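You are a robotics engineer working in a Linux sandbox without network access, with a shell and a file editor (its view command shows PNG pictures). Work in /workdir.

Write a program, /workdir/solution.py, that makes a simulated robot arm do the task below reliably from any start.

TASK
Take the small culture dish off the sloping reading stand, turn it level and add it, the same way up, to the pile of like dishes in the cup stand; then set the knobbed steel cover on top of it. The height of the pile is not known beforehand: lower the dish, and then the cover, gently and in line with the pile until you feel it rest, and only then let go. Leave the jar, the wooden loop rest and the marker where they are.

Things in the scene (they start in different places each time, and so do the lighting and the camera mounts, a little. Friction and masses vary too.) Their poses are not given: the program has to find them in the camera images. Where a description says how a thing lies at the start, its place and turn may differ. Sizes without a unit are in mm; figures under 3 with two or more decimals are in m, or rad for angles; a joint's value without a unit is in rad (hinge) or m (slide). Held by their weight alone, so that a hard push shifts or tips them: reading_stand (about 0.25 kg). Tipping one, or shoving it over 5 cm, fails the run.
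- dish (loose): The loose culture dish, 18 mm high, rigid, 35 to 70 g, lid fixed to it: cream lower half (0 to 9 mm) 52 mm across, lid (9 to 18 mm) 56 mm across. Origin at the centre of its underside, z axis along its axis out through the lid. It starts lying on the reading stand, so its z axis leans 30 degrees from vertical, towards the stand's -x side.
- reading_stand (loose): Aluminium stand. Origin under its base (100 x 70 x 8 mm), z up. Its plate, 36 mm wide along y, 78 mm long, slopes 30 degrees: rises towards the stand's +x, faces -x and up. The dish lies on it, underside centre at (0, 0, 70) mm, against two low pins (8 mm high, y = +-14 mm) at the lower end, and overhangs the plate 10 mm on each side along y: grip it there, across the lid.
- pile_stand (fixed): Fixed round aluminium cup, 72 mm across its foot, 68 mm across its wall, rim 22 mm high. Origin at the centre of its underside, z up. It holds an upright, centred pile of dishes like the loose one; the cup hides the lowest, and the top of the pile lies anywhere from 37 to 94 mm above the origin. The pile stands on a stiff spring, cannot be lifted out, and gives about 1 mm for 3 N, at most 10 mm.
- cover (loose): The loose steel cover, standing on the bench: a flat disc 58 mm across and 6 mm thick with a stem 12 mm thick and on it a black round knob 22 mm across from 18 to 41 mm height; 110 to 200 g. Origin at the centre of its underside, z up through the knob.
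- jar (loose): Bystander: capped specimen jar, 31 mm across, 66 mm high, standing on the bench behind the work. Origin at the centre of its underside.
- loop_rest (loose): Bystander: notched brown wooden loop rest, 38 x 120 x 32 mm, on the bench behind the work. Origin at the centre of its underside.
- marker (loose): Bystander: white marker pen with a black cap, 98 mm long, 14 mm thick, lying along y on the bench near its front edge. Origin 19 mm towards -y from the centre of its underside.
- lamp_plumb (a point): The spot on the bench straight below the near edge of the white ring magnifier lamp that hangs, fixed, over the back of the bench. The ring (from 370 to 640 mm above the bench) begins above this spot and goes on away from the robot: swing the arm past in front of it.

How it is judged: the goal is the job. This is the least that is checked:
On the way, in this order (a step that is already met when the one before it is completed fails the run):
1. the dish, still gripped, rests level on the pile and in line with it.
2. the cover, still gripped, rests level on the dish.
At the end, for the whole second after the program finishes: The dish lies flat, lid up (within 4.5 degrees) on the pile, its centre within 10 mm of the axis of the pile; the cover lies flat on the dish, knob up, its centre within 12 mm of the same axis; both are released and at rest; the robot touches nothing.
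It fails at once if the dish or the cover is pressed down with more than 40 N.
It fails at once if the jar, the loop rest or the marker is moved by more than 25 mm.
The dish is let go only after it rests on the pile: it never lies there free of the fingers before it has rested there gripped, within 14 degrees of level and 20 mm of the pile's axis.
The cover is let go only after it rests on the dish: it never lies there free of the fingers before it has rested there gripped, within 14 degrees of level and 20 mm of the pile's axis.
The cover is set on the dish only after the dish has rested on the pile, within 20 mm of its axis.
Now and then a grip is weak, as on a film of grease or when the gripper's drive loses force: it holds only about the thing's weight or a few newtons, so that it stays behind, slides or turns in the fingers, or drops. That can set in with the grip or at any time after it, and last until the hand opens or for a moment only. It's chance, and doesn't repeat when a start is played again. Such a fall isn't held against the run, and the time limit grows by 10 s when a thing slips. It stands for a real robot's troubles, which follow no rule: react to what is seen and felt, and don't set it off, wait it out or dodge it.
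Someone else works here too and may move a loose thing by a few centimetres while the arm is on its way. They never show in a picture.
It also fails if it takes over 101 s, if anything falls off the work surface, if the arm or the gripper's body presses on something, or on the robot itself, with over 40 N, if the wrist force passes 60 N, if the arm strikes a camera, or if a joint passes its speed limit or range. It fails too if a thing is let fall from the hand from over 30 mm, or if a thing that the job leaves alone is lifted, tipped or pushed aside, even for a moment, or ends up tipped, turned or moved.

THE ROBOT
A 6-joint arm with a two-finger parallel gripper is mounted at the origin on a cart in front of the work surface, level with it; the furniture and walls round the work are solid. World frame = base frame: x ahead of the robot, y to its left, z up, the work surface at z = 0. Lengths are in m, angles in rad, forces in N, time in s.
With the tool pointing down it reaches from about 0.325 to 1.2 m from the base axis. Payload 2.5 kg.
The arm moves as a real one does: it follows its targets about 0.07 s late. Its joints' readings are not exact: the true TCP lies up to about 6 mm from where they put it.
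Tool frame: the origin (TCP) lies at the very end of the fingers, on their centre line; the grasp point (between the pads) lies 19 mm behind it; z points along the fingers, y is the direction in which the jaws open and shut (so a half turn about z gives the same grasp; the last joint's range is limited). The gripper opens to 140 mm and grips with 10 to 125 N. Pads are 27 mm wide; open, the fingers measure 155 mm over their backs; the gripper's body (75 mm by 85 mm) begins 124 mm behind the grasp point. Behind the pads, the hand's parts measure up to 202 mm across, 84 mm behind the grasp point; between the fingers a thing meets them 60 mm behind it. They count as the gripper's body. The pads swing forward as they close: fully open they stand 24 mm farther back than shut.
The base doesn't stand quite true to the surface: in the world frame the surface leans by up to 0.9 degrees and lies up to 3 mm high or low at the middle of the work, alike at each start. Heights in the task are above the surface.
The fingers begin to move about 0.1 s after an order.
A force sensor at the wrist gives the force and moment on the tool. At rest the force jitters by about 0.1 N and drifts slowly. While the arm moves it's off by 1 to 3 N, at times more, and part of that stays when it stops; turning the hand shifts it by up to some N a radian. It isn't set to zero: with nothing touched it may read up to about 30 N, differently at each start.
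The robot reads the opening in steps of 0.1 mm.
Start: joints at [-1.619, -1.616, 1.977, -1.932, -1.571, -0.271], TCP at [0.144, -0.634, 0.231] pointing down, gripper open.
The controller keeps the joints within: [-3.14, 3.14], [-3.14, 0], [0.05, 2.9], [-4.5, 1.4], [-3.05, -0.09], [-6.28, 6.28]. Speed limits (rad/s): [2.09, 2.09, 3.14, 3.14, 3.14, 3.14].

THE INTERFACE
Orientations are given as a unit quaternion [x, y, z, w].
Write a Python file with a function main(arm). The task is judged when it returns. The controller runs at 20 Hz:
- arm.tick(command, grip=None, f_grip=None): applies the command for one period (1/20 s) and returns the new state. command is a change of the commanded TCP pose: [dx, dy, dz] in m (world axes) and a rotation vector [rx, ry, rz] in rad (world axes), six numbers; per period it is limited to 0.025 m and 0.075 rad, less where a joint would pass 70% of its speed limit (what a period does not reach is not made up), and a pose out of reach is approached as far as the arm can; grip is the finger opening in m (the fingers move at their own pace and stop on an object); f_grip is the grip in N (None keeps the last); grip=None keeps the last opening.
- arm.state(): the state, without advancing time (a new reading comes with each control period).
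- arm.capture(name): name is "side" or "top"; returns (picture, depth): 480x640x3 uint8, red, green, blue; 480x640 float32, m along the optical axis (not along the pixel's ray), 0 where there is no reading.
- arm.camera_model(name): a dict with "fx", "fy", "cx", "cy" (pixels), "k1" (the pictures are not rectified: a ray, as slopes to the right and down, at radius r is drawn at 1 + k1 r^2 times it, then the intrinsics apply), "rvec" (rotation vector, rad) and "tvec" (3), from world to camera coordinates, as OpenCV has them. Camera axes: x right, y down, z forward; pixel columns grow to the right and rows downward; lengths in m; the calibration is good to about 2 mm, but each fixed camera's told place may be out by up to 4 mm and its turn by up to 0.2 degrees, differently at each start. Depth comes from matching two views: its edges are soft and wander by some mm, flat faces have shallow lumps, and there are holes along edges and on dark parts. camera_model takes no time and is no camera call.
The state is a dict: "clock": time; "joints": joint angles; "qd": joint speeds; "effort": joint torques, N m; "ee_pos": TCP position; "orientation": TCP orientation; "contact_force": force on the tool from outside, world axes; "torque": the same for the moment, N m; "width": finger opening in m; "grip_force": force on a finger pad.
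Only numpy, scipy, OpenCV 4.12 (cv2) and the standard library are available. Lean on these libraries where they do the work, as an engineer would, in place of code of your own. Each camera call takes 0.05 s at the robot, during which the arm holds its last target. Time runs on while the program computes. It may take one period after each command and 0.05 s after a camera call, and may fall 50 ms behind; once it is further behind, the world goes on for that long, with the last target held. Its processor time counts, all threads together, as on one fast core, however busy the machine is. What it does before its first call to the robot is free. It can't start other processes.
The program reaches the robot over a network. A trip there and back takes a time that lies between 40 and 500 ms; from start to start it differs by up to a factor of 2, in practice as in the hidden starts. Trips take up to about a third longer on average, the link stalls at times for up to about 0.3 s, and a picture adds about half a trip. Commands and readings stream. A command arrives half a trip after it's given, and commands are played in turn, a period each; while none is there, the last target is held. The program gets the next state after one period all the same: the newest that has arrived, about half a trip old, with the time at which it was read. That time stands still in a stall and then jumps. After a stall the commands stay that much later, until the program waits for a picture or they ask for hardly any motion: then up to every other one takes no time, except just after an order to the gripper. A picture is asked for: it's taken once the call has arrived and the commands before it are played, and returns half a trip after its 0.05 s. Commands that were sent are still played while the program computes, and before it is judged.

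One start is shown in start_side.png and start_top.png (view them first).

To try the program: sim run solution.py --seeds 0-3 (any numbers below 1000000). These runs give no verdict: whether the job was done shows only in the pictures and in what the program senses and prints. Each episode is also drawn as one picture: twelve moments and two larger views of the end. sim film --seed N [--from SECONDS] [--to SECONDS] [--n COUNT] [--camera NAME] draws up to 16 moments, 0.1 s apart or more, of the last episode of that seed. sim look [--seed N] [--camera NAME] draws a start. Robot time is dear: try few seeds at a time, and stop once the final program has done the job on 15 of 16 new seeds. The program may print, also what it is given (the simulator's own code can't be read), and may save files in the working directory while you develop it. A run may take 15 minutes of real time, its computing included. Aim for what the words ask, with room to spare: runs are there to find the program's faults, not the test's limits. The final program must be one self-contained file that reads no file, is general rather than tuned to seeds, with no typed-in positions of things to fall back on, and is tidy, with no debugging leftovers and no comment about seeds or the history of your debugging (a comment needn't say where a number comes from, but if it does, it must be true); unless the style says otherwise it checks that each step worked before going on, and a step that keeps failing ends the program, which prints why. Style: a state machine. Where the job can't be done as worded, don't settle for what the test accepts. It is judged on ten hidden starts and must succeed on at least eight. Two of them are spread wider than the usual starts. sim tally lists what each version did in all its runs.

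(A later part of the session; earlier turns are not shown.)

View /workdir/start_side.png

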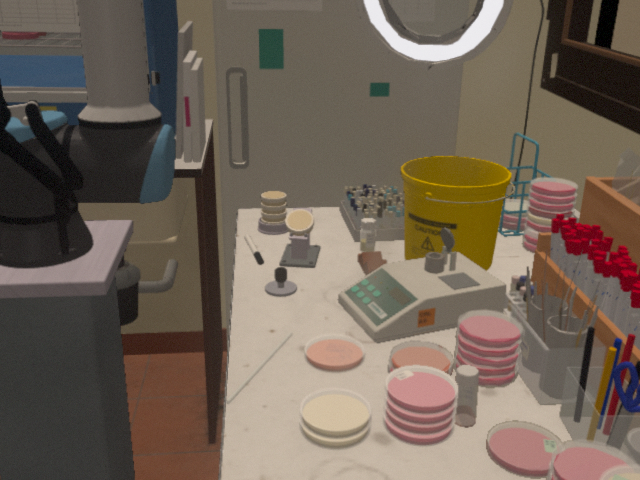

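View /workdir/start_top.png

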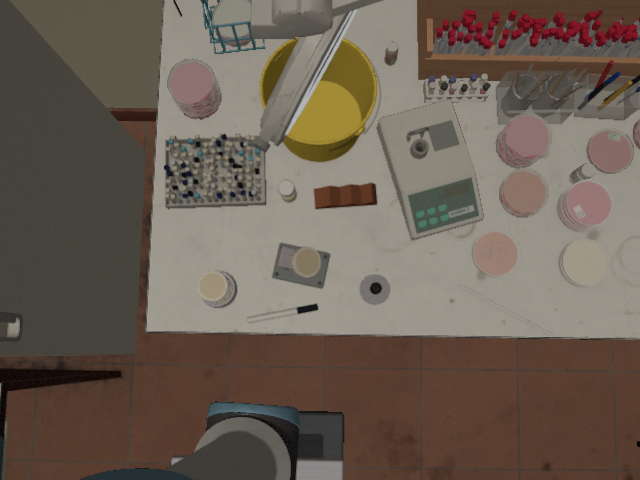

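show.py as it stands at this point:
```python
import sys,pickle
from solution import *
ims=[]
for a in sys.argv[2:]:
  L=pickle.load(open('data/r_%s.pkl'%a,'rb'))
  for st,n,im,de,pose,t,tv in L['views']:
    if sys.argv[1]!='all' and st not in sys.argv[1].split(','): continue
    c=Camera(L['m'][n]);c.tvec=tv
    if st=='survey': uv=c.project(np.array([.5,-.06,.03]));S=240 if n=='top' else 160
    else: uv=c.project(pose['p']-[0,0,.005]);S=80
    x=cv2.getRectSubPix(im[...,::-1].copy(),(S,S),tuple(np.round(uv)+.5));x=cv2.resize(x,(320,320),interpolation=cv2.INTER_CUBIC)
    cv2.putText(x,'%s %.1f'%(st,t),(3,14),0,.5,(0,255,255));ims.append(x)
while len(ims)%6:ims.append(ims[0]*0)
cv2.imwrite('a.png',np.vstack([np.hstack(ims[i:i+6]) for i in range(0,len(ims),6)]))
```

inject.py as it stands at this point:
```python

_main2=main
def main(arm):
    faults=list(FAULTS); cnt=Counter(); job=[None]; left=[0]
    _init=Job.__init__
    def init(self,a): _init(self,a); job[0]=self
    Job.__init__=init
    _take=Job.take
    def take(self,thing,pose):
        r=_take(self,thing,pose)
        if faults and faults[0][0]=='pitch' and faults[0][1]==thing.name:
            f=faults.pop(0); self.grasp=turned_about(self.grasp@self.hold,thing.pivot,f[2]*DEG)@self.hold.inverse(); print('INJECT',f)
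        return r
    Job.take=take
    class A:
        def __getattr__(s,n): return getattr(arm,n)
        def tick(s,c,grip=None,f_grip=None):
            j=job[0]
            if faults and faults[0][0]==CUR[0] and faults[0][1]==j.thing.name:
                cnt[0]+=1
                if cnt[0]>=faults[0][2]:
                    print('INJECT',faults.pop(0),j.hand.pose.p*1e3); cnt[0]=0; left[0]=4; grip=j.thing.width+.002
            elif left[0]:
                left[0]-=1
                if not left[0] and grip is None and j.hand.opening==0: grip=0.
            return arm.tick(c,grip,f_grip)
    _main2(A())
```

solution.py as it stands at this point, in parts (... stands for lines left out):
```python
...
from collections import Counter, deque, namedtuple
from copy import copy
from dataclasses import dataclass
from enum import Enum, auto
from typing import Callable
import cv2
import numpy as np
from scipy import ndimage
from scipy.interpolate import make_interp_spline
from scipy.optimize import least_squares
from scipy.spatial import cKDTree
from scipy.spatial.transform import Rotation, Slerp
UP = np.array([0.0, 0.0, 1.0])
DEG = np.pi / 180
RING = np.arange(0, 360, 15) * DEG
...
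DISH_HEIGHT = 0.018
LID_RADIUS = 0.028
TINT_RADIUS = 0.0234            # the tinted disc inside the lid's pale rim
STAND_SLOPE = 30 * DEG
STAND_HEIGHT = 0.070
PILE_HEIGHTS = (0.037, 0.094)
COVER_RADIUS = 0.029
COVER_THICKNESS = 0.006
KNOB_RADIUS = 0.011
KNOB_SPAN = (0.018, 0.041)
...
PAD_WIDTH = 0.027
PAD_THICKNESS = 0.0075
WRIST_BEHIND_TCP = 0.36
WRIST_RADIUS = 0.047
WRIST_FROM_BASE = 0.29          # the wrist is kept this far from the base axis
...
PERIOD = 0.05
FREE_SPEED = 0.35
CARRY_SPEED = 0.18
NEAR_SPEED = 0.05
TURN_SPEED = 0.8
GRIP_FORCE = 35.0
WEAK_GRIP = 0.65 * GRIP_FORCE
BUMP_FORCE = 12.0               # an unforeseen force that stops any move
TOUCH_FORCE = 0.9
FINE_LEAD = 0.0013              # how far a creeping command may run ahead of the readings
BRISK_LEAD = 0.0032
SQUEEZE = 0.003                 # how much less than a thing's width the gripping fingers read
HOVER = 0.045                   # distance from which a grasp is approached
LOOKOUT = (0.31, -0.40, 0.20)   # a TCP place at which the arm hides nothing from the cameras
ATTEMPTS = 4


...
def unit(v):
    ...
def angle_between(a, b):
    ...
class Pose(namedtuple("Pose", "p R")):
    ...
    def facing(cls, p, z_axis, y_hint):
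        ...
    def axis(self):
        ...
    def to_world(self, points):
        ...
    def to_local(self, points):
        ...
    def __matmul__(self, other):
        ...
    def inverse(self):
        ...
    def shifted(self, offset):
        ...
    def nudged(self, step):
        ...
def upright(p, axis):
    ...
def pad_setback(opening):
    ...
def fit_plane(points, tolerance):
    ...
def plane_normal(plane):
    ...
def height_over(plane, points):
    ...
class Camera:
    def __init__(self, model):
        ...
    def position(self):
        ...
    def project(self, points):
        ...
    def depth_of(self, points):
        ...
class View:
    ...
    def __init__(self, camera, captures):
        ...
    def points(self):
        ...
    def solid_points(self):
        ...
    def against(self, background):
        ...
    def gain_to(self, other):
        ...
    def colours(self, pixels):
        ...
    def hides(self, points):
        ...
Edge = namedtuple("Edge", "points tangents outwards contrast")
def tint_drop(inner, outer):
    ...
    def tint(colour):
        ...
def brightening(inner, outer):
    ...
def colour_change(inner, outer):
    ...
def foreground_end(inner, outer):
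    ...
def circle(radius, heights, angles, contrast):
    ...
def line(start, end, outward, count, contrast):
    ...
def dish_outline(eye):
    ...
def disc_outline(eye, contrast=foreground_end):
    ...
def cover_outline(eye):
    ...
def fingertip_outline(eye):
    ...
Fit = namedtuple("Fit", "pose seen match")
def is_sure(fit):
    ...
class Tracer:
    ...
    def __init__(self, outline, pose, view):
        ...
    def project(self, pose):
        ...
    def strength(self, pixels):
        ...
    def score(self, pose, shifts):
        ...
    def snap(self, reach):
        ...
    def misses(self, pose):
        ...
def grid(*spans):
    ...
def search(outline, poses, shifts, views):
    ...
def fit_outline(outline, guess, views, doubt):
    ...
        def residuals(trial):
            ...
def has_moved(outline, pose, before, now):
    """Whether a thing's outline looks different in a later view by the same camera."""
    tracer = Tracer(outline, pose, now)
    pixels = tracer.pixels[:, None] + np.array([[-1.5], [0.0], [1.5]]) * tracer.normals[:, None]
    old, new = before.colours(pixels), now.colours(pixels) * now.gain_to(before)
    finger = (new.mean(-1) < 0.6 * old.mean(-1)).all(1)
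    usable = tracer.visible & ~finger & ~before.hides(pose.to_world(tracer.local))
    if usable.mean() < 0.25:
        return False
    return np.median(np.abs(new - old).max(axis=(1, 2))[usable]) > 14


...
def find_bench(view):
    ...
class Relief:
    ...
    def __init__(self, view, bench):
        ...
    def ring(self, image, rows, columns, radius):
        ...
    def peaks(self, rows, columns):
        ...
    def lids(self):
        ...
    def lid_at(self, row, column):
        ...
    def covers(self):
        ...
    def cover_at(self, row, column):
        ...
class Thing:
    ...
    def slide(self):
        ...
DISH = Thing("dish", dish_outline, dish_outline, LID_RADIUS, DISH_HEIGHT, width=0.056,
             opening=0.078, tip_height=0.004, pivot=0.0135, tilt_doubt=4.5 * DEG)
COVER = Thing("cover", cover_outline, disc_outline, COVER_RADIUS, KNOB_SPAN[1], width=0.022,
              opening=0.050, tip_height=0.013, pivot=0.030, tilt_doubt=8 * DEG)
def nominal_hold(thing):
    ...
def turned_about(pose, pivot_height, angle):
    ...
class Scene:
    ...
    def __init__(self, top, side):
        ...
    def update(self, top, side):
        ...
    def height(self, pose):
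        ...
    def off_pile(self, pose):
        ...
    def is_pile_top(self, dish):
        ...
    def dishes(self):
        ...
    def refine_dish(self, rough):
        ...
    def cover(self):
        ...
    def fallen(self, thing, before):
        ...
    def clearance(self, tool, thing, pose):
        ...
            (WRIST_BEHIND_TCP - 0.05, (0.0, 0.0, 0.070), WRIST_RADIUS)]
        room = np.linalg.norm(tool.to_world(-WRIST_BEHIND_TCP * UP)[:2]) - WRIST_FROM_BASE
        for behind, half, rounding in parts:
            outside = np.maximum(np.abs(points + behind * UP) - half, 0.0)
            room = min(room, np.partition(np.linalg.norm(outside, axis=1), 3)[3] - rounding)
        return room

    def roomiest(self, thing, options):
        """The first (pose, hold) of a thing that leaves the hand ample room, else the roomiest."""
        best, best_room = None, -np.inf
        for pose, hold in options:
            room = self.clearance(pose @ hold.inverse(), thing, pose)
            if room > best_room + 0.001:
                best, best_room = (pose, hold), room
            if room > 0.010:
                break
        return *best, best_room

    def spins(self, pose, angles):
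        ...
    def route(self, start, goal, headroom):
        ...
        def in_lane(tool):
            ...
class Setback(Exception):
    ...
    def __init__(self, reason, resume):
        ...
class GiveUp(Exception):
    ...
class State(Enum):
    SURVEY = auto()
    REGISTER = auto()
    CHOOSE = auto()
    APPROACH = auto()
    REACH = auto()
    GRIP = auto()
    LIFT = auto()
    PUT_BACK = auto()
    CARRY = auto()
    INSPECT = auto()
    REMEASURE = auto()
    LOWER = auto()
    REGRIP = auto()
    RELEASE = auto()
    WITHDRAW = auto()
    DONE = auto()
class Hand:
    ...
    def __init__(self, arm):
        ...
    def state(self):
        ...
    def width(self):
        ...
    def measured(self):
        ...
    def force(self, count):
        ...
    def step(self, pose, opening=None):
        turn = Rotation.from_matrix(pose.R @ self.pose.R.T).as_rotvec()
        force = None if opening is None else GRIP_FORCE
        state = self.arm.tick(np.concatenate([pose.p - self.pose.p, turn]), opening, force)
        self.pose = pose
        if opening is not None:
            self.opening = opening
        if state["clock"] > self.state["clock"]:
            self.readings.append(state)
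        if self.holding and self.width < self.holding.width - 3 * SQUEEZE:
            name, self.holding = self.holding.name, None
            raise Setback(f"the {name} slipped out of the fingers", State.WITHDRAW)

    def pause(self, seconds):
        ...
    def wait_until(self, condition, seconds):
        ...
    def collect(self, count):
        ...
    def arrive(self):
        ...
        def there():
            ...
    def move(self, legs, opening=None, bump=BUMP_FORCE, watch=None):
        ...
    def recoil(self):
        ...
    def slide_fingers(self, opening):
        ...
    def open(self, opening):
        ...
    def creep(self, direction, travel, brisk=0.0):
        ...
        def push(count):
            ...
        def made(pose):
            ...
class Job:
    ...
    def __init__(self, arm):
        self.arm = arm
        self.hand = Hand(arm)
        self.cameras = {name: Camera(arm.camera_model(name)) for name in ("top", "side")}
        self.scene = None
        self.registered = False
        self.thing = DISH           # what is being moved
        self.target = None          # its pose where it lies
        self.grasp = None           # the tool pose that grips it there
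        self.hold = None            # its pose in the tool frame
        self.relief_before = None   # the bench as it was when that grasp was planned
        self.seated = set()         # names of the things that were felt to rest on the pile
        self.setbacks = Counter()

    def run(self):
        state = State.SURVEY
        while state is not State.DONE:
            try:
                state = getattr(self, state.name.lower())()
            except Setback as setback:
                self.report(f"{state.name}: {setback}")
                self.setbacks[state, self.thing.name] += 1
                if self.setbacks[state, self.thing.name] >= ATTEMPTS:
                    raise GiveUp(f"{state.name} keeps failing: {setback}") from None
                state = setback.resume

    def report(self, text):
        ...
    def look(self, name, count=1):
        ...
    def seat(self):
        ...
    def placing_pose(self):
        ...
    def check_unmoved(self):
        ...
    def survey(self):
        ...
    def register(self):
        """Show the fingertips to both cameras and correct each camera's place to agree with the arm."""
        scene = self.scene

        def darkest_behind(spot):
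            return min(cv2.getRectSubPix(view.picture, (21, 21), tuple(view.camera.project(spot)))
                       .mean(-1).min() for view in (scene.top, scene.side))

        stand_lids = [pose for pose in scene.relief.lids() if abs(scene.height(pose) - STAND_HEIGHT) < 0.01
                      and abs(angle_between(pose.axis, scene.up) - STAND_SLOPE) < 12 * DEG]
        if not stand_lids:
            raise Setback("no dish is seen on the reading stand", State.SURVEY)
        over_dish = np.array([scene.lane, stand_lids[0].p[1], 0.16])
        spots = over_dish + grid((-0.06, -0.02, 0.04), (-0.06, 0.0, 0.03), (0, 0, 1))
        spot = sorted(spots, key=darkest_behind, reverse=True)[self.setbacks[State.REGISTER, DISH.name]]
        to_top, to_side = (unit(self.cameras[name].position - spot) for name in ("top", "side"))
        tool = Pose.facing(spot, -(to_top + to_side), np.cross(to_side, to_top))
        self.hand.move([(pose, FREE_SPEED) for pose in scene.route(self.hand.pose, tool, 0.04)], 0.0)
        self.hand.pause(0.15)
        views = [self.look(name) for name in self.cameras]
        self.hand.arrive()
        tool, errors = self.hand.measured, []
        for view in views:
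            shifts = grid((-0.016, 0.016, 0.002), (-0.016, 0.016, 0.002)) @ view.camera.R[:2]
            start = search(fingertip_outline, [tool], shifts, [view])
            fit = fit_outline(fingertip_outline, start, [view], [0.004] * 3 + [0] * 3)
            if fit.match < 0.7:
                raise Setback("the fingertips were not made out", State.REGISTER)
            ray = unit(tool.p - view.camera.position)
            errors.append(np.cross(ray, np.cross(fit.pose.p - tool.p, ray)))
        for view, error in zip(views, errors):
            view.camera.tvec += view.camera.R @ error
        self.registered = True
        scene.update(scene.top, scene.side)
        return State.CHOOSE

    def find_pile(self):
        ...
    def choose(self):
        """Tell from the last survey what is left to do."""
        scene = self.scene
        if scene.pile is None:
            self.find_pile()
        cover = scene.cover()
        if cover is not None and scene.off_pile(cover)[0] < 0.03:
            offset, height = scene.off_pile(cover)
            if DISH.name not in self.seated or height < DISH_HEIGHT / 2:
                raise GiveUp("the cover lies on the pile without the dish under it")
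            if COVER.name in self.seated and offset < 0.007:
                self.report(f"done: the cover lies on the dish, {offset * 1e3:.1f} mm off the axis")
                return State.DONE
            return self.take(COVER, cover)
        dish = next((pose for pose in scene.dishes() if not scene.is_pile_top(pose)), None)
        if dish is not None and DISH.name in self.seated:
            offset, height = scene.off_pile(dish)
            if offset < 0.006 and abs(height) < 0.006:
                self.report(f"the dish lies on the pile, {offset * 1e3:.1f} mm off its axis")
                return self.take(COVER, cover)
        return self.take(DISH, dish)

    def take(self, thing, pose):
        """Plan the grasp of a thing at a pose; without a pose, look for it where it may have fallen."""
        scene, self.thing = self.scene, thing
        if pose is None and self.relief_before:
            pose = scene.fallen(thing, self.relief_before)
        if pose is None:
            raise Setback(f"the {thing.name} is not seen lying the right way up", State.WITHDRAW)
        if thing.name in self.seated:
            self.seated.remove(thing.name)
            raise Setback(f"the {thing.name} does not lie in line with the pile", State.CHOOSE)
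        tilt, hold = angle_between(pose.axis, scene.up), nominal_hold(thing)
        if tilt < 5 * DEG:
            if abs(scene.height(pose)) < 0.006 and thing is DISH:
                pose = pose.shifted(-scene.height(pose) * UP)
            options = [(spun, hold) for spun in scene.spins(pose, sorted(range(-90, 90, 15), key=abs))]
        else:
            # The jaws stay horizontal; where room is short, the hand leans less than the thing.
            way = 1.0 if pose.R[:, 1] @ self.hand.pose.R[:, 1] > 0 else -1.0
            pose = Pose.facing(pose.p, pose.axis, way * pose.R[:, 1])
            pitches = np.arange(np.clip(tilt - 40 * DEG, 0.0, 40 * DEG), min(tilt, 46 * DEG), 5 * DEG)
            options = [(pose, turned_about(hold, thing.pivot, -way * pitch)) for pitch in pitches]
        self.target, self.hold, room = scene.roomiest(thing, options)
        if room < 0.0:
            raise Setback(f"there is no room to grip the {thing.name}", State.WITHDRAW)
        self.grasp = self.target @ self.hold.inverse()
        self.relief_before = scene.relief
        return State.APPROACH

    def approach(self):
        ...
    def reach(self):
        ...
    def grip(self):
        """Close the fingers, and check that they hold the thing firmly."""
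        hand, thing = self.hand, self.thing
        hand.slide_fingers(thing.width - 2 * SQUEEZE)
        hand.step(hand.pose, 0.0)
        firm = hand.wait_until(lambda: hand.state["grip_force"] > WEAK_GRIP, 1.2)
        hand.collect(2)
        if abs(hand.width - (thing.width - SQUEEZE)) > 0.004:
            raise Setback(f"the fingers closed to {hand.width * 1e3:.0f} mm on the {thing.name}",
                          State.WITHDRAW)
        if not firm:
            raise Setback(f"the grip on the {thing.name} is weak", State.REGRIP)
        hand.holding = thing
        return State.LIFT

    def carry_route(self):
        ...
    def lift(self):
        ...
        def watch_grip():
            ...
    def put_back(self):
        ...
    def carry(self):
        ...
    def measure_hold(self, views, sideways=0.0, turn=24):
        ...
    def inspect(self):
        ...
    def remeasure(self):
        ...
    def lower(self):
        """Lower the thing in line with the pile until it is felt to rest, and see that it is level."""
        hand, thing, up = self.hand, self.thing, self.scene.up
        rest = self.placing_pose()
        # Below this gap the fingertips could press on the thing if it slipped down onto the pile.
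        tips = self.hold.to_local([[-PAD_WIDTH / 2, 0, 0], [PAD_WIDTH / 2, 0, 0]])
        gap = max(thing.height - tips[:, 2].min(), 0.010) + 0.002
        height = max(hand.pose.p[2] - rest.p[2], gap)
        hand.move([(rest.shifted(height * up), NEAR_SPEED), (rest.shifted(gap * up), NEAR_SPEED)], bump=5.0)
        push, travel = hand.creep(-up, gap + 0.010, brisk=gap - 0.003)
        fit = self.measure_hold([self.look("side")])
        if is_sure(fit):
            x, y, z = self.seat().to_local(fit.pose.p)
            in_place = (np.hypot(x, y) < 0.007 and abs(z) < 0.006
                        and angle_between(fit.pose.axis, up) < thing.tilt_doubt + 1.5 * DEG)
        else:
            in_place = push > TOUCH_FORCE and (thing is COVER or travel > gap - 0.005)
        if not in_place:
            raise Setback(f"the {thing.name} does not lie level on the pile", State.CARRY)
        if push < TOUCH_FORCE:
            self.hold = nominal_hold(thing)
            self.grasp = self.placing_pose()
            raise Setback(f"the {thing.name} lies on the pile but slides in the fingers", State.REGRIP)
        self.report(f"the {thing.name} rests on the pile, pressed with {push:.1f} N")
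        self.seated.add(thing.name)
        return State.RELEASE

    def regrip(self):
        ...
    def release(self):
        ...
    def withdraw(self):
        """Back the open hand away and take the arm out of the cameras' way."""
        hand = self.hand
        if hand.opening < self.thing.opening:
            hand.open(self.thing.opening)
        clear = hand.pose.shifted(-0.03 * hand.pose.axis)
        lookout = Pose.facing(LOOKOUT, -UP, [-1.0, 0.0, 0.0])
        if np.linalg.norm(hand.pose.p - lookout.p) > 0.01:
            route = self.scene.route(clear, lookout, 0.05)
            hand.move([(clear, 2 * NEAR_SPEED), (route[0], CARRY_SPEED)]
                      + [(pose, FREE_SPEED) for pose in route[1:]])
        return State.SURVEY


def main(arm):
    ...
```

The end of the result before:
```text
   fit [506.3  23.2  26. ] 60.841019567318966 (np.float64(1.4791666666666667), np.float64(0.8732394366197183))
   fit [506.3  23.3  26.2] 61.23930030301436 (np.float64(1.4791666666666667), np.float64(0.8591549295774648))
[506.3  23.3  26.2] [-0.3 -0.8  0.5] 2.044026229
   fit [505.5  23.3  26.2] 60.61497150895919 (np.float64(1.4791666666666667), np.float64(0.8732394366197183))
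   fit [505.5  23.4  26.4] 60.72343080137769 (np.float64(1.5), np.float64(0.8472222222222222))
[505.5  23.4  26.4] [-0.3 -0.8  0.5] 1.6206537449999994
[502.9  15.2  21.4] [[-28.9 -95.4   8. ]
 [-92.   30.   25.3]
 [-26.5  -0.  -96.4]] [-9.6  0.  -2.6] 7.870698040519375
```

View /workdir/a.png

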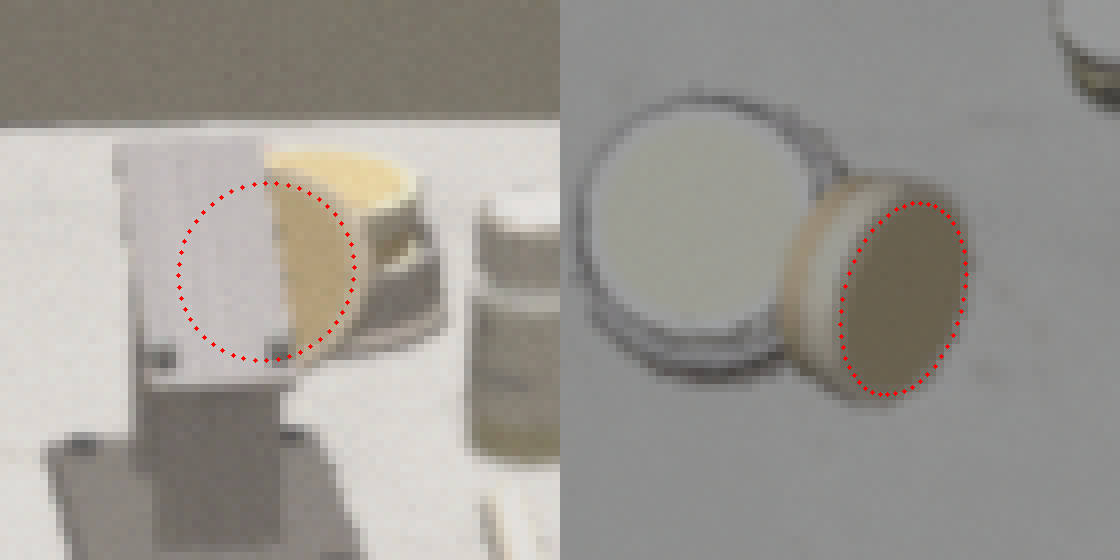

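```bash
cd /workdir; python3 - <<'E'
s=open('solution.py').read()
def rep(a,b):
    global s
    assert s.count(a)==1,(s.count(a),a)
    s=s.replace(a,b)
rep("def roomiest(self, thing, options):","def roomiest(self, thing, options, ample=0.010):")
rep("if room > 0.010:","if room > ample:")
rep("scene.roomiest(thing, options)\n","scene.roomiest(thing, options, 0.010 if tilt < 5 * DEG else 0.005)\n")
open('solution.py','w').write(s)
E
mk(){ (cat solution.py tail.py; echo "FAULTS=$2"; cat inject.py) > $1; }
mk i1.py "[('carry','dish',14),('carry','cover',30)]"
mk i2.py "[('pitch','dish',-20),('lower','cover',4)]"
mk i3.py "[('lower','dish',28),('lower','cover',30)]"
rm o_i*; for x in "i1.py 9" "i2.py 2" "i3.py 1"; do set -- $x; sim run $1 --seeds $2-$2 > o_$1_$2.txt & done; wait; cat o_i*.txt | grep -v "fit register\|\[register" | cut -c1-200
```

```text
seed 9: ran (90.12 s, 6.2 s of it while the program computed)
  peaks (forces smoothed over 0.04 s; joint_speed as a share of its limit): {'wrist_N': 7.89, 'joint_speed': 0.6}; upsets: ['cover was moved 22 mm at 3.2 s']
  printed:
      [choose] 4.5-4.5 cpu 1.10 w 0.0 g 0 [494.8 -94.3 160. ] scale 1.0037 pile [517.6  56.5  43.8] h 38.1 bench [-2.   8.2  6.2] target [ 480.9 -101.1   73.7] tilt 30.4
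      [lift] 9.2-9.3 cpu 0.03 w 54.6 g 4 [ 481.  -101.8   74.9] min grip 4
      9.3 s  LIFT: the grip on the dish has weakened
          creep 0.6 mm push 0.4
      [put_back] 9.3-9.9 cpu 0.02 w 54.7 g 3 [ 481.1 -101.9   74.9] min grip 3
      [regrip] 9.9-11.1 cpu 0.03 w 77.9 g 0 [ 481.  -101.9   74.8] 
      [lift] 12.1-13.2 cpu 0.06 w 52.6 g 35 [ 481.1 -101.9  113.1] min grip 35
    INJECT ('carry', 'dish', 14) [497.5 -22.9 123.7]
      [carry] 13.2-14.6 cpu 0.08 w 27.4 g 0 [511.4  40.8 123.8] min grip 0
     14.6 s  CARRY: the dish slipped out of the fingers
      [choose] 19.2-19.2 cpu 2.03 w 77.9 g 0 [ 310.  -400.1  200. ] scale 1.0037 pile [517.6  56.5  43.8] h 38.2 bench [-3.1  8.3  6.7] target [505.1  22.5  26.9] tilt 60.5
      [lift] 25.8-25.9 cpu 0.03 w 53.9 g 13 [502.9  16.2  22.7] min grip 13
     25.9 s  LIFT: the grip on the dish has weakened
          creep 1.2 mm push 1.6
      [put_back] 25.9-27.3 cpu 0.03 w 54.0 g 12 [502.9  16.3  22.5] min grip 12
      [regrip] 27.3-28.5 cpu 0.02 w 77.9 g 0 [502.9  16.2  22.6] 
      [lift] 29.4-30.7 cpu 0.04 w 52.6 g 35 [503.   16.2  83.4] min grip 35
      [carry] 30.7-32.6 cpu 0.09 w 52.6 g 35 [505.   48.2  88.1] min grip 35
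          fit inspect dish_outline 1 p [513.8  56.9  82.8] d [-2.2  0.2 -0.7] ang 0.7 tilt 3.8 seen 1.00 match 0.98
      [inspect] 32.6-33.2 cpu 0.17 w 52.6 g 35 [517.1  49.5  88.3] hold [-7.8  3.7  0.4]
          creep 0.2 mm push 3.1
          fit lower dish_outline 1 p [517.7  57.4  43.4] d [ 0.   0.  -0.4] ang 1.7 tilt 2.7 seen 1.00 match 1.00
     38.5 s  the dish rests on the pile, pressed with 3.1 N
      [lower] 33.2-38.5 cpu 0.31 w 52.6 g 35 [521.   50.1  48.4] min grip 35
     44.0 s  the dish lies on the pile, 1.0 mm off its axis
      [choose] 44.0-44.0 cpu 0.46 w 77.9 g 0 [ 310.  -400.   227.9] scale 1.0037 pile [517.6  56.5  43.8] h 38.1 bench [-1.9  7.8  6.2] target [ 470.  -277.1    2.6] tilt 0.5
      [lift] 49.4-51.0 cpu 0.09 w 19.5 g 34 [ 470.  -277.2  108.4] min grip 34
    INJECT ('carry', 'cover', 30) [499.5 -54.5 118.1]
      [carry] 51.0-53.1 cpu 0.08 w 7.9 g 0 [507.    2.1 118.1] min grip 0
     53.1 s  CARRY: the cover slipped out of the fingers
      [choose] 58.1-58.1 cpu 0.75 w 50.0 g 0 [ 310.  -400.   225.4] scale 1.0037 pile [517.6  56.5  43.8] h 38.3 bench [-1.9  7.5  6. ] target [ 470.  -277.1    2.6] tilt 0.5
     58.1 s  CHOOSE: the dish does not lie in line with the pile
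      [choose] 58.1-58.1 cpu 0.06 w 50.0 g 0 [ 310.  -400.   225.4] scale 1.0037 pile [517.6  56.5  43.8] h 38.3 bench [-1.9  7.5  6. ] target [538.7 124.2   5.9] tilt 0.4
      [lift] 64.8-65.9 cpu 0.05 w 52.6 g 35 [538.7 124.2  53.1] min grip 34
      [carry] 65.9-66.9 cpu 0.06 w 52.6 g 35 [514.8  72.3  64.2] min grip 35
          fit inspect dish_outline 1 p [514.3  56.7  64. ] d [-1.8  0.1  0.3] ang 1.3 tilt 1.8 seen 1.00 match 0.98
      [inspect] 66.9-67.5 cpu 0.10 w 52.6 g 35 [517.6  56.4  65.2] hold [0.  3.3 1.1]
          creep 1.3 mm push 3.7
          fit lower dish_outline 1 p [517.7  56.4  42.6] d [-0.   0.   0.1] ang 1.4 tilt 1.9 seen 0.98 match 0.98
     72.2 s  the dish rests on the pile, pressed with 3.7 N
      [lower] 67.5-72.2 cpu 0.26 w 52.6 g 35 [521.   56.2  43.7] min grip 35
     77.6 s  the dish lies on the pile, 0.7 mm off its axis
      [choose] 77.6-77.6 cpu 4.01 w 77.9 g 0 [ 310.  -400.   228.7] scale 1.0037 pile [517.6  56.5  43.8] h 38.2 bench [-1.4  8.   5.8] target [538.7 124.2   5.9] tilt 0.4
     77.6 s  CHOOSE: the cover is not seen lying the right way up
     80.6 s  the dish lies on the pile, 0.8 mm off its axis
      [choose] 80.6-80.6 cpu 4.12 w 77.9 g 0 [ 310.  -400.   230.3] scale 1.0037 pile [517.6  56.5  43.8] h 38.1 bench [-2.1  8.5  6.3] target [538.7 124.2   5.9] tilt 0.4
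     80.6 s  CHOOSE: the cover is not seen lying the right way up
     83.7 s  the dish lies on the pile, 0.7 mm off its axis
      [choose] 83.7-83.7 cpu 3.87 w 77.9 g 0 [ 310.  -400.   232.2] scale 1.0037 pile [517.6  56.5  43.8] h 38.2 bench [-1.6  7.8  6. ] target [538.7 124.2   5.9] tilt 0.4
     83.7 s  CHOOSE: the cover is not seen lying the right way up
     86.8 s  the dish lies on the pile, 0.7 mm off its axis
      [choose] 86.8-86.8 cpu 5.32 w 77.9 g 0 [ 310.  -400.1  231.5] scale 1.0037 pile [517.6  56.5  43.8] h 38.1 bench [-2.7  7.8  6.6] target [538.7 124.2   5.9] tilt 0.4
     86.8 s  CHOOSE: the cover is not seen lying the right way up
     86.8 s  stopped: CHOOSE keeps failing: the cover is not seen lying the right way up
    log 108081
seed 9 drawn, picture: /workdir/pics/film_32_9.png
1 run
seed 2: ran (60.68 s, 0.99 s of it while the program computed)
  peaks (forces smoothed over 0.04 s; joint_speed as a share of its limit): {'wrist_N': 4.87, 'joint_speed': 0.36}; upsets: ['cover was moved 19 mm at 25.2 s']
  printed:
    INJECT ('pitch', 'dish', -20)
      [choose] 4.7-4.7 cpu 1.48 w 0.0 g 0 [494.8  40.7 160. ] scale 1.0020 pile [504.2 -96.2  66.1] h 62.3 bench [-1.8 10.3  5.7] target [519.6  34.5  75.7] tilt 30.5
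      [lift] 9.9-11.0 cpu 0.04 w 52.6 g 35 [520.9  36.5 120. ] min grip 34
      [carry] 11.0-12.7 cpu 0.08 w 52.5 g 35 [504.7 -90.7 129.3] min grip 35
          fit inspect dish_outline 1 p [506.8 -95.2 113.4] d [ 1.1  0.  -1. ] ang 4.1 tilt 0.5 seen 1.00 match 0.54
      [inspect] 12.7-13.2 cpu 0.18 w 52.5 g 35 [504.2 -96.2 129.2] hold [0.  0.  1.4]
     13.2 s  INSPECT: the dish has shifted in the fingers
          fit remeasure dish_outline 2 p [505.6 -98.9 136.6] d [-0.5 -1.1 -0.7] ang 2.2 tilt 20.0 seen 2.00 match 0.98
      [remeasure] 13.2-17.0 cpu 0.88 w 52.5 g 35 [503.4 -91.9 132.1] 
          fit inspect dish_outline 1 p [504.3 -96.2 125.2] d [ 0.2 -0.  -0.4] ang 0.9 tilt 0.3 seen 1.00 match 0.92
      [inspect] 17.0-17.6 cpu 0.16 w 52.5 g 35 [503.5 -92.2 129.2] hold [ 5.  -1.2  2.6]
          creep 1.3 mm push 2.9
          fit lower dish_outline 1 p [503.4 -96.7  65.9] d [-0.8  0.1 -0.4] ang 0.3 tilt 0.9 seen 1.00 match 0.88
     22.8 s  the dish rests on the pile, pressed with 2.9 N
      [lower] 17.6-22.8 cpu 0.32 w 52.5 g 35 [503.3 -92.3  68.9] min grip 35
     27.0 s  the dish lies on the pile, 0.5 mm off its axis
      [choose] 27.0-27.0 cpu 0.46 w 77.9 g 0 [ 310. -400.  200.] scale 1.0020 pile [504.2 -96.2  66.1] h 62.3 bench [-0.9  9.9  5.2] target [ 476.1 -350.4    1.5] tilt 0.6
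      [lift] 32.3-33.9 cpu 0.07 w 19.5 g 34 [ 476.1 -350.6  104.7] min grip 34
      [carry] 33.9-35.8 cpu 0.08 w 19.5 g 34 [ 502.9 -107.6  130. ] min grip 34
          fit inspect disc_outline 1 p [503.7 -98.4 116.8] d [-0.3  0.   0.2] ang 1.1 tilt 2.3 seen 1.00 match 0.91
      [inspect] 35.8-36.4 cpu 0.16 w 19.5 g 34 [504.1 -96.5 130.9] hold [ 0.   0.3 14.1]
    INJECT ('lower', 'cover', 4) [504.3 -96.6 130.3]
      [lower] 36.4-37.1 cpu 0.03 w 12.0 g 0 [504.5 -96.8 127.1] min grip 0
     37.1 s  LOWER: the cover slipped out of the fingers
      [choose] 41.6-41.6 cpu 0.25 w 50.0 g 0 [ 310.  -400.   230.6] scale 1.0020 pile [504.2 -96.2  66.1] h 62.2 bench [-2.2 10.9  6.1] target [502.9 -97.4  83.2] tilt 0.6
      [lift] 46.6-47.7 cpu 0.06 w 19.5 g 35 [502.9 -97.5 138.7] min grip 35
      [carry] 47.7-48.2 cpu 0.03 w 19.5 g 35 [503.4 -97.  145.4] min grip 35
      [inspect] 48.2-48.4 cpu 0.03 w 19.5 g 35 [504.  -96.6 145.5] hold [ 0.   0.  12.9]
          creep 1.8 mm push 4.2
     54.7 s  the cover rests on the pile, pressed with 4.2 N
      [lower] 48.4-54.7 cpu 0.21 w 19.5 g 36 [504.3 -96.6  95.4] min grip 35
     59.2 s  done: the cover lies on the dish, 0.4 mm off the axis
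      [choose] 59.2-59.2 cpu 0.18 w 50.0 g 0 [ 310. -400.  200.] scale 1.0020 pile [504.2 -96.2  66.1] h 62.2 bench [-0.9 11.1  5.4] target [502.9 -97.4  83.2] tilt 0.6
    log 101587
seed 2 drawn, picture: /workdir/pics/film_30_2.png
1 run
seed 1: ran (63.2 s, 1.17 s of it while the program computed)
  peaks (forces smoothed over 0.04 s; joint_speed as a share of its limit): {'wrist_N': 33.48, 'joint_speed': 0.4}
  printed:
      [choose] 4.4-4.4 cpu 1.49 w 0.0 g 0 [ 449.3 -113.8  160. ] scale 0.9991 pile [504.7  94.   61.2] h 56.0 bench [-2.1 12.6  5.2] target [513.2 -63.9  73.6] tilt 30.7
      [lift] 9.4-10.5 cpu 0.05 w 52.6 g 35 [513.  -64.6 117.2] min grip 34
      [carry] 10.5-11.9 cpu 0.07 w 52.6 g 35 [504.9  85.6 123.6] min grip 35
          fit inspect dish_outline 1 p [502.2  94.2 120.8] d [-1.   0.1  0.2] ang 1.4 tilt 2.2 seen 1.00 match 0.88
      [inspect] 11.9-12.5 cpu 0.15 w 52.6 g 35 [504.7  94.1 123.5] hold [0.  2.5 2.7]
    INJECT ('lower', 'dish', 28) [507.3  93.6  81.2]
      [lower] 12.5-14.5 cpu 0.07 w 43.9 g 0 [507.3  93.6  81.3] min grip 0
     14.5 s  LOWER: the dish slipped out of the fingers
      [choose] 19.0-19.0 cpu 0.86 w 77.9 g 0 [ 310. -400.  200.] scale 0.9991 pile [504.7  94.   61.2] h 56.0 bench [-1.2 12.   4.7] target [489.9  95.7  61. ] tilt 0.7
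      [lift] 25.0-25.4 cpu 0.09 w 54.5 g 6 [489.9  95.7  62.7] min grip 6
     25.4 s  LIFT: the grip on the dish has weakened
          creep 8.0 mm push 15.8
      [put_back] 25.4-29.2 cpu 0.09 w 52.5 g 37 [490.9  95.5  65.7] min grip 5
      [regrip] 29.2-30.4 cpu 0.03 w 77.9 g 0 [490.   95.7  64. ] 
      [lift] 31.3-32.3 cpu 0.17 w 52.6 g 35 [489.9  95.7  89.6] min grip 34
      [carry] 32.3-33.1 cpu 0.16 w 52.6 g 35 [501.1  94.4  96.6] min grip 35
          fit inspect dish_outline 1 p [503.9  94.6  94.2] d [-0.1 -0.1  0.5] ang 2.0 tilt 2.6 seen 1.00 match 0.83
      [inspect] 33.1-33.7 cpu 0.15 w 52.6 g 35 [504.7  94.   96.6] hold [0.  0.2 2.4]
          creep -1.5 mm push 14.9
          fit lower dish_outline 1 p [506.7  96.   60.4] d [ 0.5  0.5 -0.3] ang 2.5 tilt 2.1 seen 1.00 match 0.77
     38.1 s  the dish rests on the pile, pressed with 14.9 N
      [lower] 33.7-38.1 cpu 0.35 w 52.2 g 40 [505.8  93.9  66. ] min grip 6
     43.4 s  the dish lies on the pile, 1.4 mm off its axis
      [choose] 43.4-43.4 cpu 0.47 w 77.9 g 0 [ 310.  -400.   217.8] scale 0.9991 pile [504.7  94.   61.2] h 56.0 bench [-0.7 11.9  4.4] target [ 476.5 -346.9    1.2] tilt 0.7
      [lift] 48.4-50.1 cpu 0.09 w 19.6 g 34 [ 476.5 -347.1  110.1] min grip 34
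      [carry] 50.1-53.0 cpu 0.10 w 19.6 g 34 [504.   84.8 125.9] min grip 34
          fit inspect disc_outline 1 p [502.2  94.  111.6] d [-0.9  0.1 -0. ] ang 0.6 tilt 1.3 seen 1.00 match 0.93
      [inspect] 53.0-53.6 cpu 0.13 w 19.6 g 34 [504.7  93.7 126.1] hold [ 0.   2.4 14.5]
    INJECT ('lower', 'cover', 30) [507.2  93.2 117.2]
          creep -19.9 mm push 19.3
          fit lower disc_outline 1 p [509.1  89.3  75.1] d [ 1.9 -0.1 -0. ] ang 0.7 tilt 6.6 seen 1.00 match 0.67
     56.6 s  the cover rests on the pile, pressed with 19.3 N
      [lower] 53.6-56.6 cpu 0.28 w 18.0 g 36 [508.4  93.1 114.9] min grip 0
     61.7 s  done: the cover lies on the dish, 2.9 mm off the axis
      [choose] 61.7-61.7 cpu 0.18 w 50.0 g 0 [ 310.  -400.   218.2] scale 0.9991 pile [504.7  94.   61.2] h 56.2 bench [-1.2 12.3  4.5] target [ 476.5 -346.9    1.2] tilt 0.7
    log 114766
seed 1 drawn, picture: /workdir/pics/film_31_1.png
1 run
```

```bash
cd /workdir; python3 - <<'E'
import pickle,numpy as np
L=pickle.load(open('/workdir/data/r_114766.pkl','rb'))
T=L['ticks'];F0=T[0][1]['contact_force']
for i,(n,s,p) in enumerate(T):
    f=s['contact_force']-F0
    if np.linalg.norm(f)>9 and (i%3==0 or np.linalg.norm(f)>21): print(n,round(s['clock'],2),f.round(1),(s['ee_pos']*1e3).round(1),round(p[2]*1e3,1),round(s['width']*1e3,1),round(s['grip_force']))
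E
python3 show.py survey 108081
```

View /workdir/a.png

```text
withdraw 14.66 [-3.3  0.1 21.5] [508.3  93.5  81. ] 78.8 0.4 11
withdraw 14.7 [-3.7  0.3 27.5] [508.6  93.4  80.9] 78.8 0.2 14
withdraw 14.73 [-4.7  0.6 31.8] [509.   93.4  80.8] 78.8 0.2 16
withdraw 14.78 [-4.3  0.2 31.9] [509.3  93.3  80.8] 78.8 0.2 16
withdraw 14.85 [ 5.5 -0.8 30.9] [509.8  93.3  81. ] 78.8 7.7 15
withdraw 14.91 [ 3.7 -0.5 24. ] [510.   93.2  81.1] 78.8 22.4 11
put_back 28.19 [-0.9  0.5  9. ] [490.3  95.6  65.9] 64.8 52.5 37
put_back 28.35 [-1.6  0.4 15.7] [490.9  95.5  65.8] 64.8 52.5 37
put_back 28.51 [-1.7  0.3 15.1] [490.9  95.5  65.8] 64.8 52.5 37
put_back 28.65 [-1.8  0.3 15. ] [490.9  95.5  65.8] 64.8 52.5 37
put_back 28.81 [-1.6  0.2 15. ] [490.9  95.5  65.8] 64.8 52.5 37
put_back 28.98 [-1.6  0.3 15.1] [490.9  95.5  65.8] 64.8 52.5 37
put_back 29.12 [-1.6  0.4 15. ] [490.9  95.5  65.8] 64.8 52.5 37
regrip 29.27 [-1.6  0.4 15. ] [490.9  95.5  65.7] 64.8 52.5 37
regrip 29.43 [-1.7  0.3 15.1] [490.9  95.5  65.8] 64.8 52.5 37
lower 37.01 [-1.1 -0.2  9.1] [505.2  94.   66.1] 65.1 52.2 40
lower 37.15 [-1.3  0.  13.7] [505.7  93.9  66. ] 65.1 52.2 40
lower 37.31 [-1.5  0.1 14.6] [505.8  93.9  66. ] 65.1 52.2 40
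lower 37.45 [-1.5 -0.1 14.5] [505.8  93.9  66. ] 65.1 52.2 40
lower 37.61 [-1.4  0.1 14.5] [505.9  93.9  66. ] 65.1 52.2 40
lower 37.73 [-1.6 -0.  14.6] [505.9  93.9  66. ] 65.1 52.2 40
lower 37.9 [-1.5 -0.  14.5] [505.8  93.9  66. ] 65.1 52.2 40
lower 38.06 [-1.4 -0.  14.5] [505.8  93.9  66. ] 65.1 52.2 40
release 38.61 [-1.4  0.  14.6] [505.8  93.9  66. ] 65.1 52.2 40
release 38.76 [-1.4 -0.  14.8] [505.8  93.9  66.1] 65.1 52.2 40
lower 55.73 [-1.7  0.  15. ] [507.9  93.1 115. ] 113.7 18.0 35
lower 55.88 [-2.9  0.2 18.4] [508.4  93.1 114.8] 113.7 18.0 36
lower 56.03 [-2.8  0.3 17.9] [508.3  93.1 114.8] 113.7 18.0 36
lower 56.18 [-2.8  0.3 17.9] [508.3  93.1 114.8] 113.7 18.0 36
lower 56.33 [-2.8  0.4 18. ] [508.4  93.1 114.9] 113.7 18.0 36
lower 56.48 [-2.8  0.3 17.9] [508.4  93.1 114.9] 113.7 18.0 36
release 57.0 [-2.7  0.3 17.9] [508.3  93.1 114.8] 113.7 18.0 36
release 57.15 [-2.8  0.3 17.9] [508.4  93.1 114.9] 113.7 18.0 36
release 57.28 [-1.4  0.3 11. ] [508.3  93.1 114.8] 113.7 20.3 9
```

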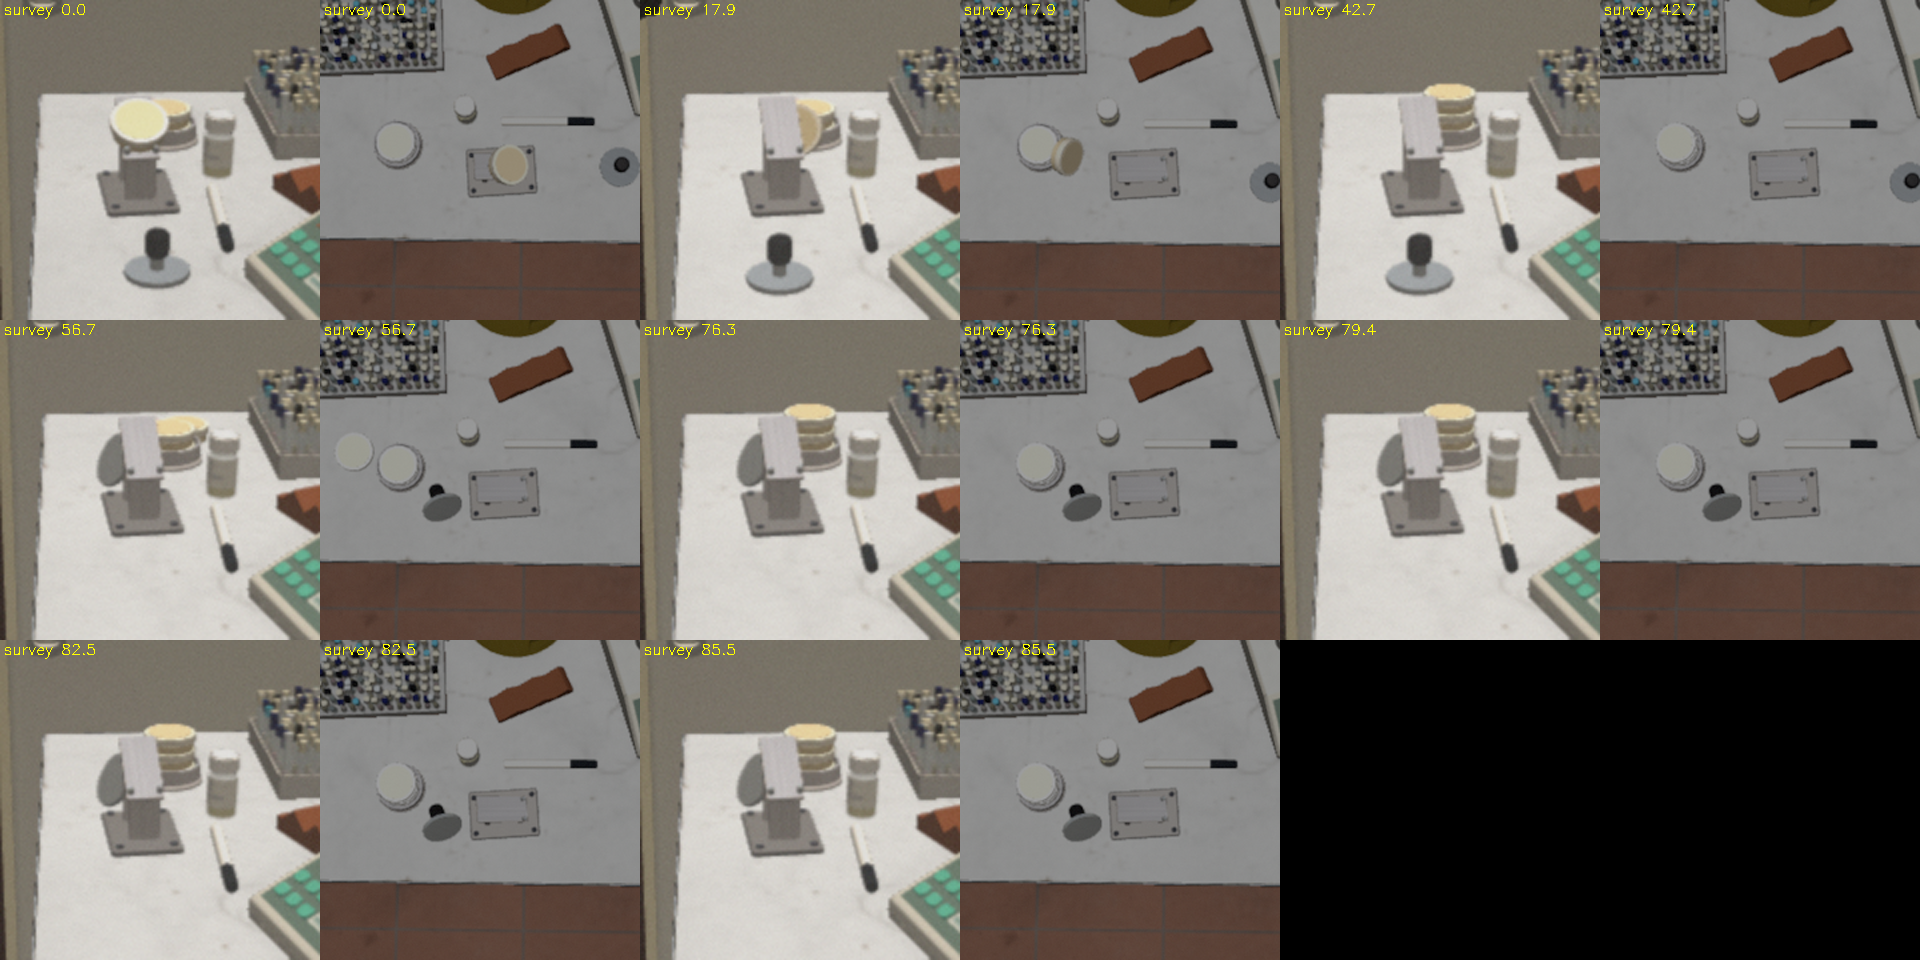

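```bash
cd /workdir; python3 - <<'E'
s=open('solution.py').read()
def rep(a,b):
    global s
    assert s.count(a)==1,(s.count(a),a)
    s=s.replace(a,b)
rep("FINE_LEAD = 0.0013 ","FINE_LEAD = 0.0011 ")
rep("BRISK_LEAD = 0.0032","BRISK_LEAD = 0.0022")
rep("self.holding.width - 3 * SQUEEZE","self.holding.width - 2.5 * SQUEEZE")
rep('''        hand.slide_fingers(thing.width - 2 * SQUEEZE)
        hand.step(hand.pose, 0.0)
''','''        hand.slide_fingers(thing.width - 4 * SQUEEZE)
''')
rep('''        if hand.opening < self.thing.opening:
            hand.open(self.thing.opening)
''','''        if hand.opening < self.thing.opening:
            hand.move([(hand.pose.shifted(0.003 * UP), NEAR_SPEED)], bump=np.inf)
            hand.open(self.thing.opening)
''')
rep('''        if pose is None and self.relief_before:
            pose = scene.fallen(thing, self.relief_before)''','''        if pose is None and thing in self.relief_before:
            pose = scene.fallen(thing, self.relief_before[thing])''')
rep("self.relief_before = scene.relief","self.relief_before[thing] = scene.relief")
rep("self.relief_before = None   # the bench as it was when that grasp was planned","self.relief_before = {}     # for each thing, the bench as it was when its grasp was planned")
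s=s.replace("DISH.name not in self.seated","DISH not in self.seated").replace("COVER.name in self.seated","COVER in self.seated").replace("DISH.name in self.seated","DISH in self.seated").replace("thing.name in self.seated","thing in self.seated").replace("self.seated.remove(thing.name)","self.seated.remove(thing)").replace("self.seated.add(thing.name)","self.seated.add(thing)").replace("# names of the things that","# the things that").replace("self.setbacks[state, self.thing.name]","self.setbacks[state, self.thing]").replace("State.REGISTER, DISH.name]","State.REGISTER, DISH]")
open('solution.py','w').write(s)
t=open('inject.py').read()
t=t.replace("j.hand.opening==0: grip=0.","j.hand.opening<j.thing.width: grip=j.hand.opening")
open('inject.py','w').write(t)
E
cat > t8.py <<'E'
import sys,pickle,glob,inspect
from solution import *
import solution
src=inspect.getsource(has_moved).replace("> 14",", usable.mean()").replace("return False","return -1,usable.mean()")
exec(src)
f=lambda r:'%.0f/%.1f'%r
for fn in sorted(glob.glob('data/r_*.pkl')):
  L=pickle.load(open(fn,'rb'));C={n:Camera(L['m'][n]) for n in L['m']}
  for st,n,im,de,pose,t,tv in L['views']:C[n].tvec=tv
  out=[];S={};k=0;first=None
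  for st,n,im,de,pose,t,tv in L['views']:
    v=View(C[n],[(im,de.astype('f4'))])
    if st=='survey':S[n]=v;sc=None
    if st in('approach','reach'):
        if sc is None:
            sc=Scene(S['top'],S['side']);c=sc.cover()
            th,p=(COVER,c) if c is not None and np.linalg.norm(c.p[:2]-pose['p'][:2])<.01 else (DISH,min(sc.dishes(),key=lambda d:np.linalg.norm(d.p-pose['p'])))
        r=f(has_moved(th.outline,p,sc.side,v))
        if st=='approach':
          for d in ([.006,0,0],[0,.008,0],[0,.016,0],[0,-.03,0]):
            m=C['side'].project(p.p+d)-C['side'].project(p.p);w=copy(v);w.picture=cv2.warpAffine(v.picture,np.array([[1,0,m[0]],[0,1,m[1]]]),(640,480))
            r+=' %.0f'%has_moved(th.outline,p,sc.side,w)[0]
        out.append(th.name[0]+':'+r)
  print(fn[7:13],' | '.join(out))
E
python3 t8.py
```

```text
101587 d:3/0.6 55 40 54 30 | d:3/0.6 | c:4/1.0 69 71 87 68 | c:5/1.0 | c:4/1.0 44 30 51 67 | c:4/1.0
106913 d:3/1.0 40 46 65 75 | d:3/1.0 | d:-1/0.0 -1 -1 -1 -1 | d:-1/0.0 | c:3/1.0 59 65 85 68 | c:4/1.0 | c:4/1.0 39 31 50 67 | c:4/1.0
107954 d:3/0.9 69 47 72 100 | d:4/0.7 | c:3/1.0 67 54 85 63 | c:4/1.0
108081 d:5/1.0 31 24 33 29 | d:5/1.0 | d:3/0.4 28 26 40 89 | d:3/0.4 | c:3/1.0 67 59 81 65 | c:4/1.0 | d:3/1.0 16 23 34 61 | d:3/1.0
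109036 d:5/1.0 26 23 28 24 | d:5/1.0 | c:4/1.0 65 78 100 69 | c:4/1.0 | c:3/1.0 70 73 102 69 | c:4/1.0 | c:3/1.0 72 68 100 70 | c:4/1.0
109800 d:7/1.0 39 27 44 37 | d:8/1.0 | d:4/1.0 38 28 45 40 | d:5/1.0 | d:3/1.0 47 50 98 113 | d:3/1.0 | c:4/1.0 57 65 104 79 | c:4/1.0
114363 d:3/1.0 40 56 88 35 | d:4/1.0 | c:3/1.0 69 61 90 71 | c:4/1.0
114766 d:3/1.0 32 27 29 30 | d:3/1.0 | d:3/1.0 22 27 49 53 | d:5/0.7 | c:4/1.0 66 66 87 65 | c:4/1.0
120231 d:4/0.9 14 11 16 16 | d:4/0.7 | c:3/1.0 46 42 57 36 | c:4/1.0
123738 d:3/1.0 26 34 50 44 | d:3/1.0 | c:4/1.0 40 34 46 38 | c:5/1.0
134554 d:5/1.0 36 63 78 43 | d:6/1.0 | c:3/1.0 70 68 104 69 | c:4/1.0
137477 d:3/1.0 31 48 65 42 | d:3/1.0 | c:4/1.0 53 66 92 68 | c:4/1.0
```

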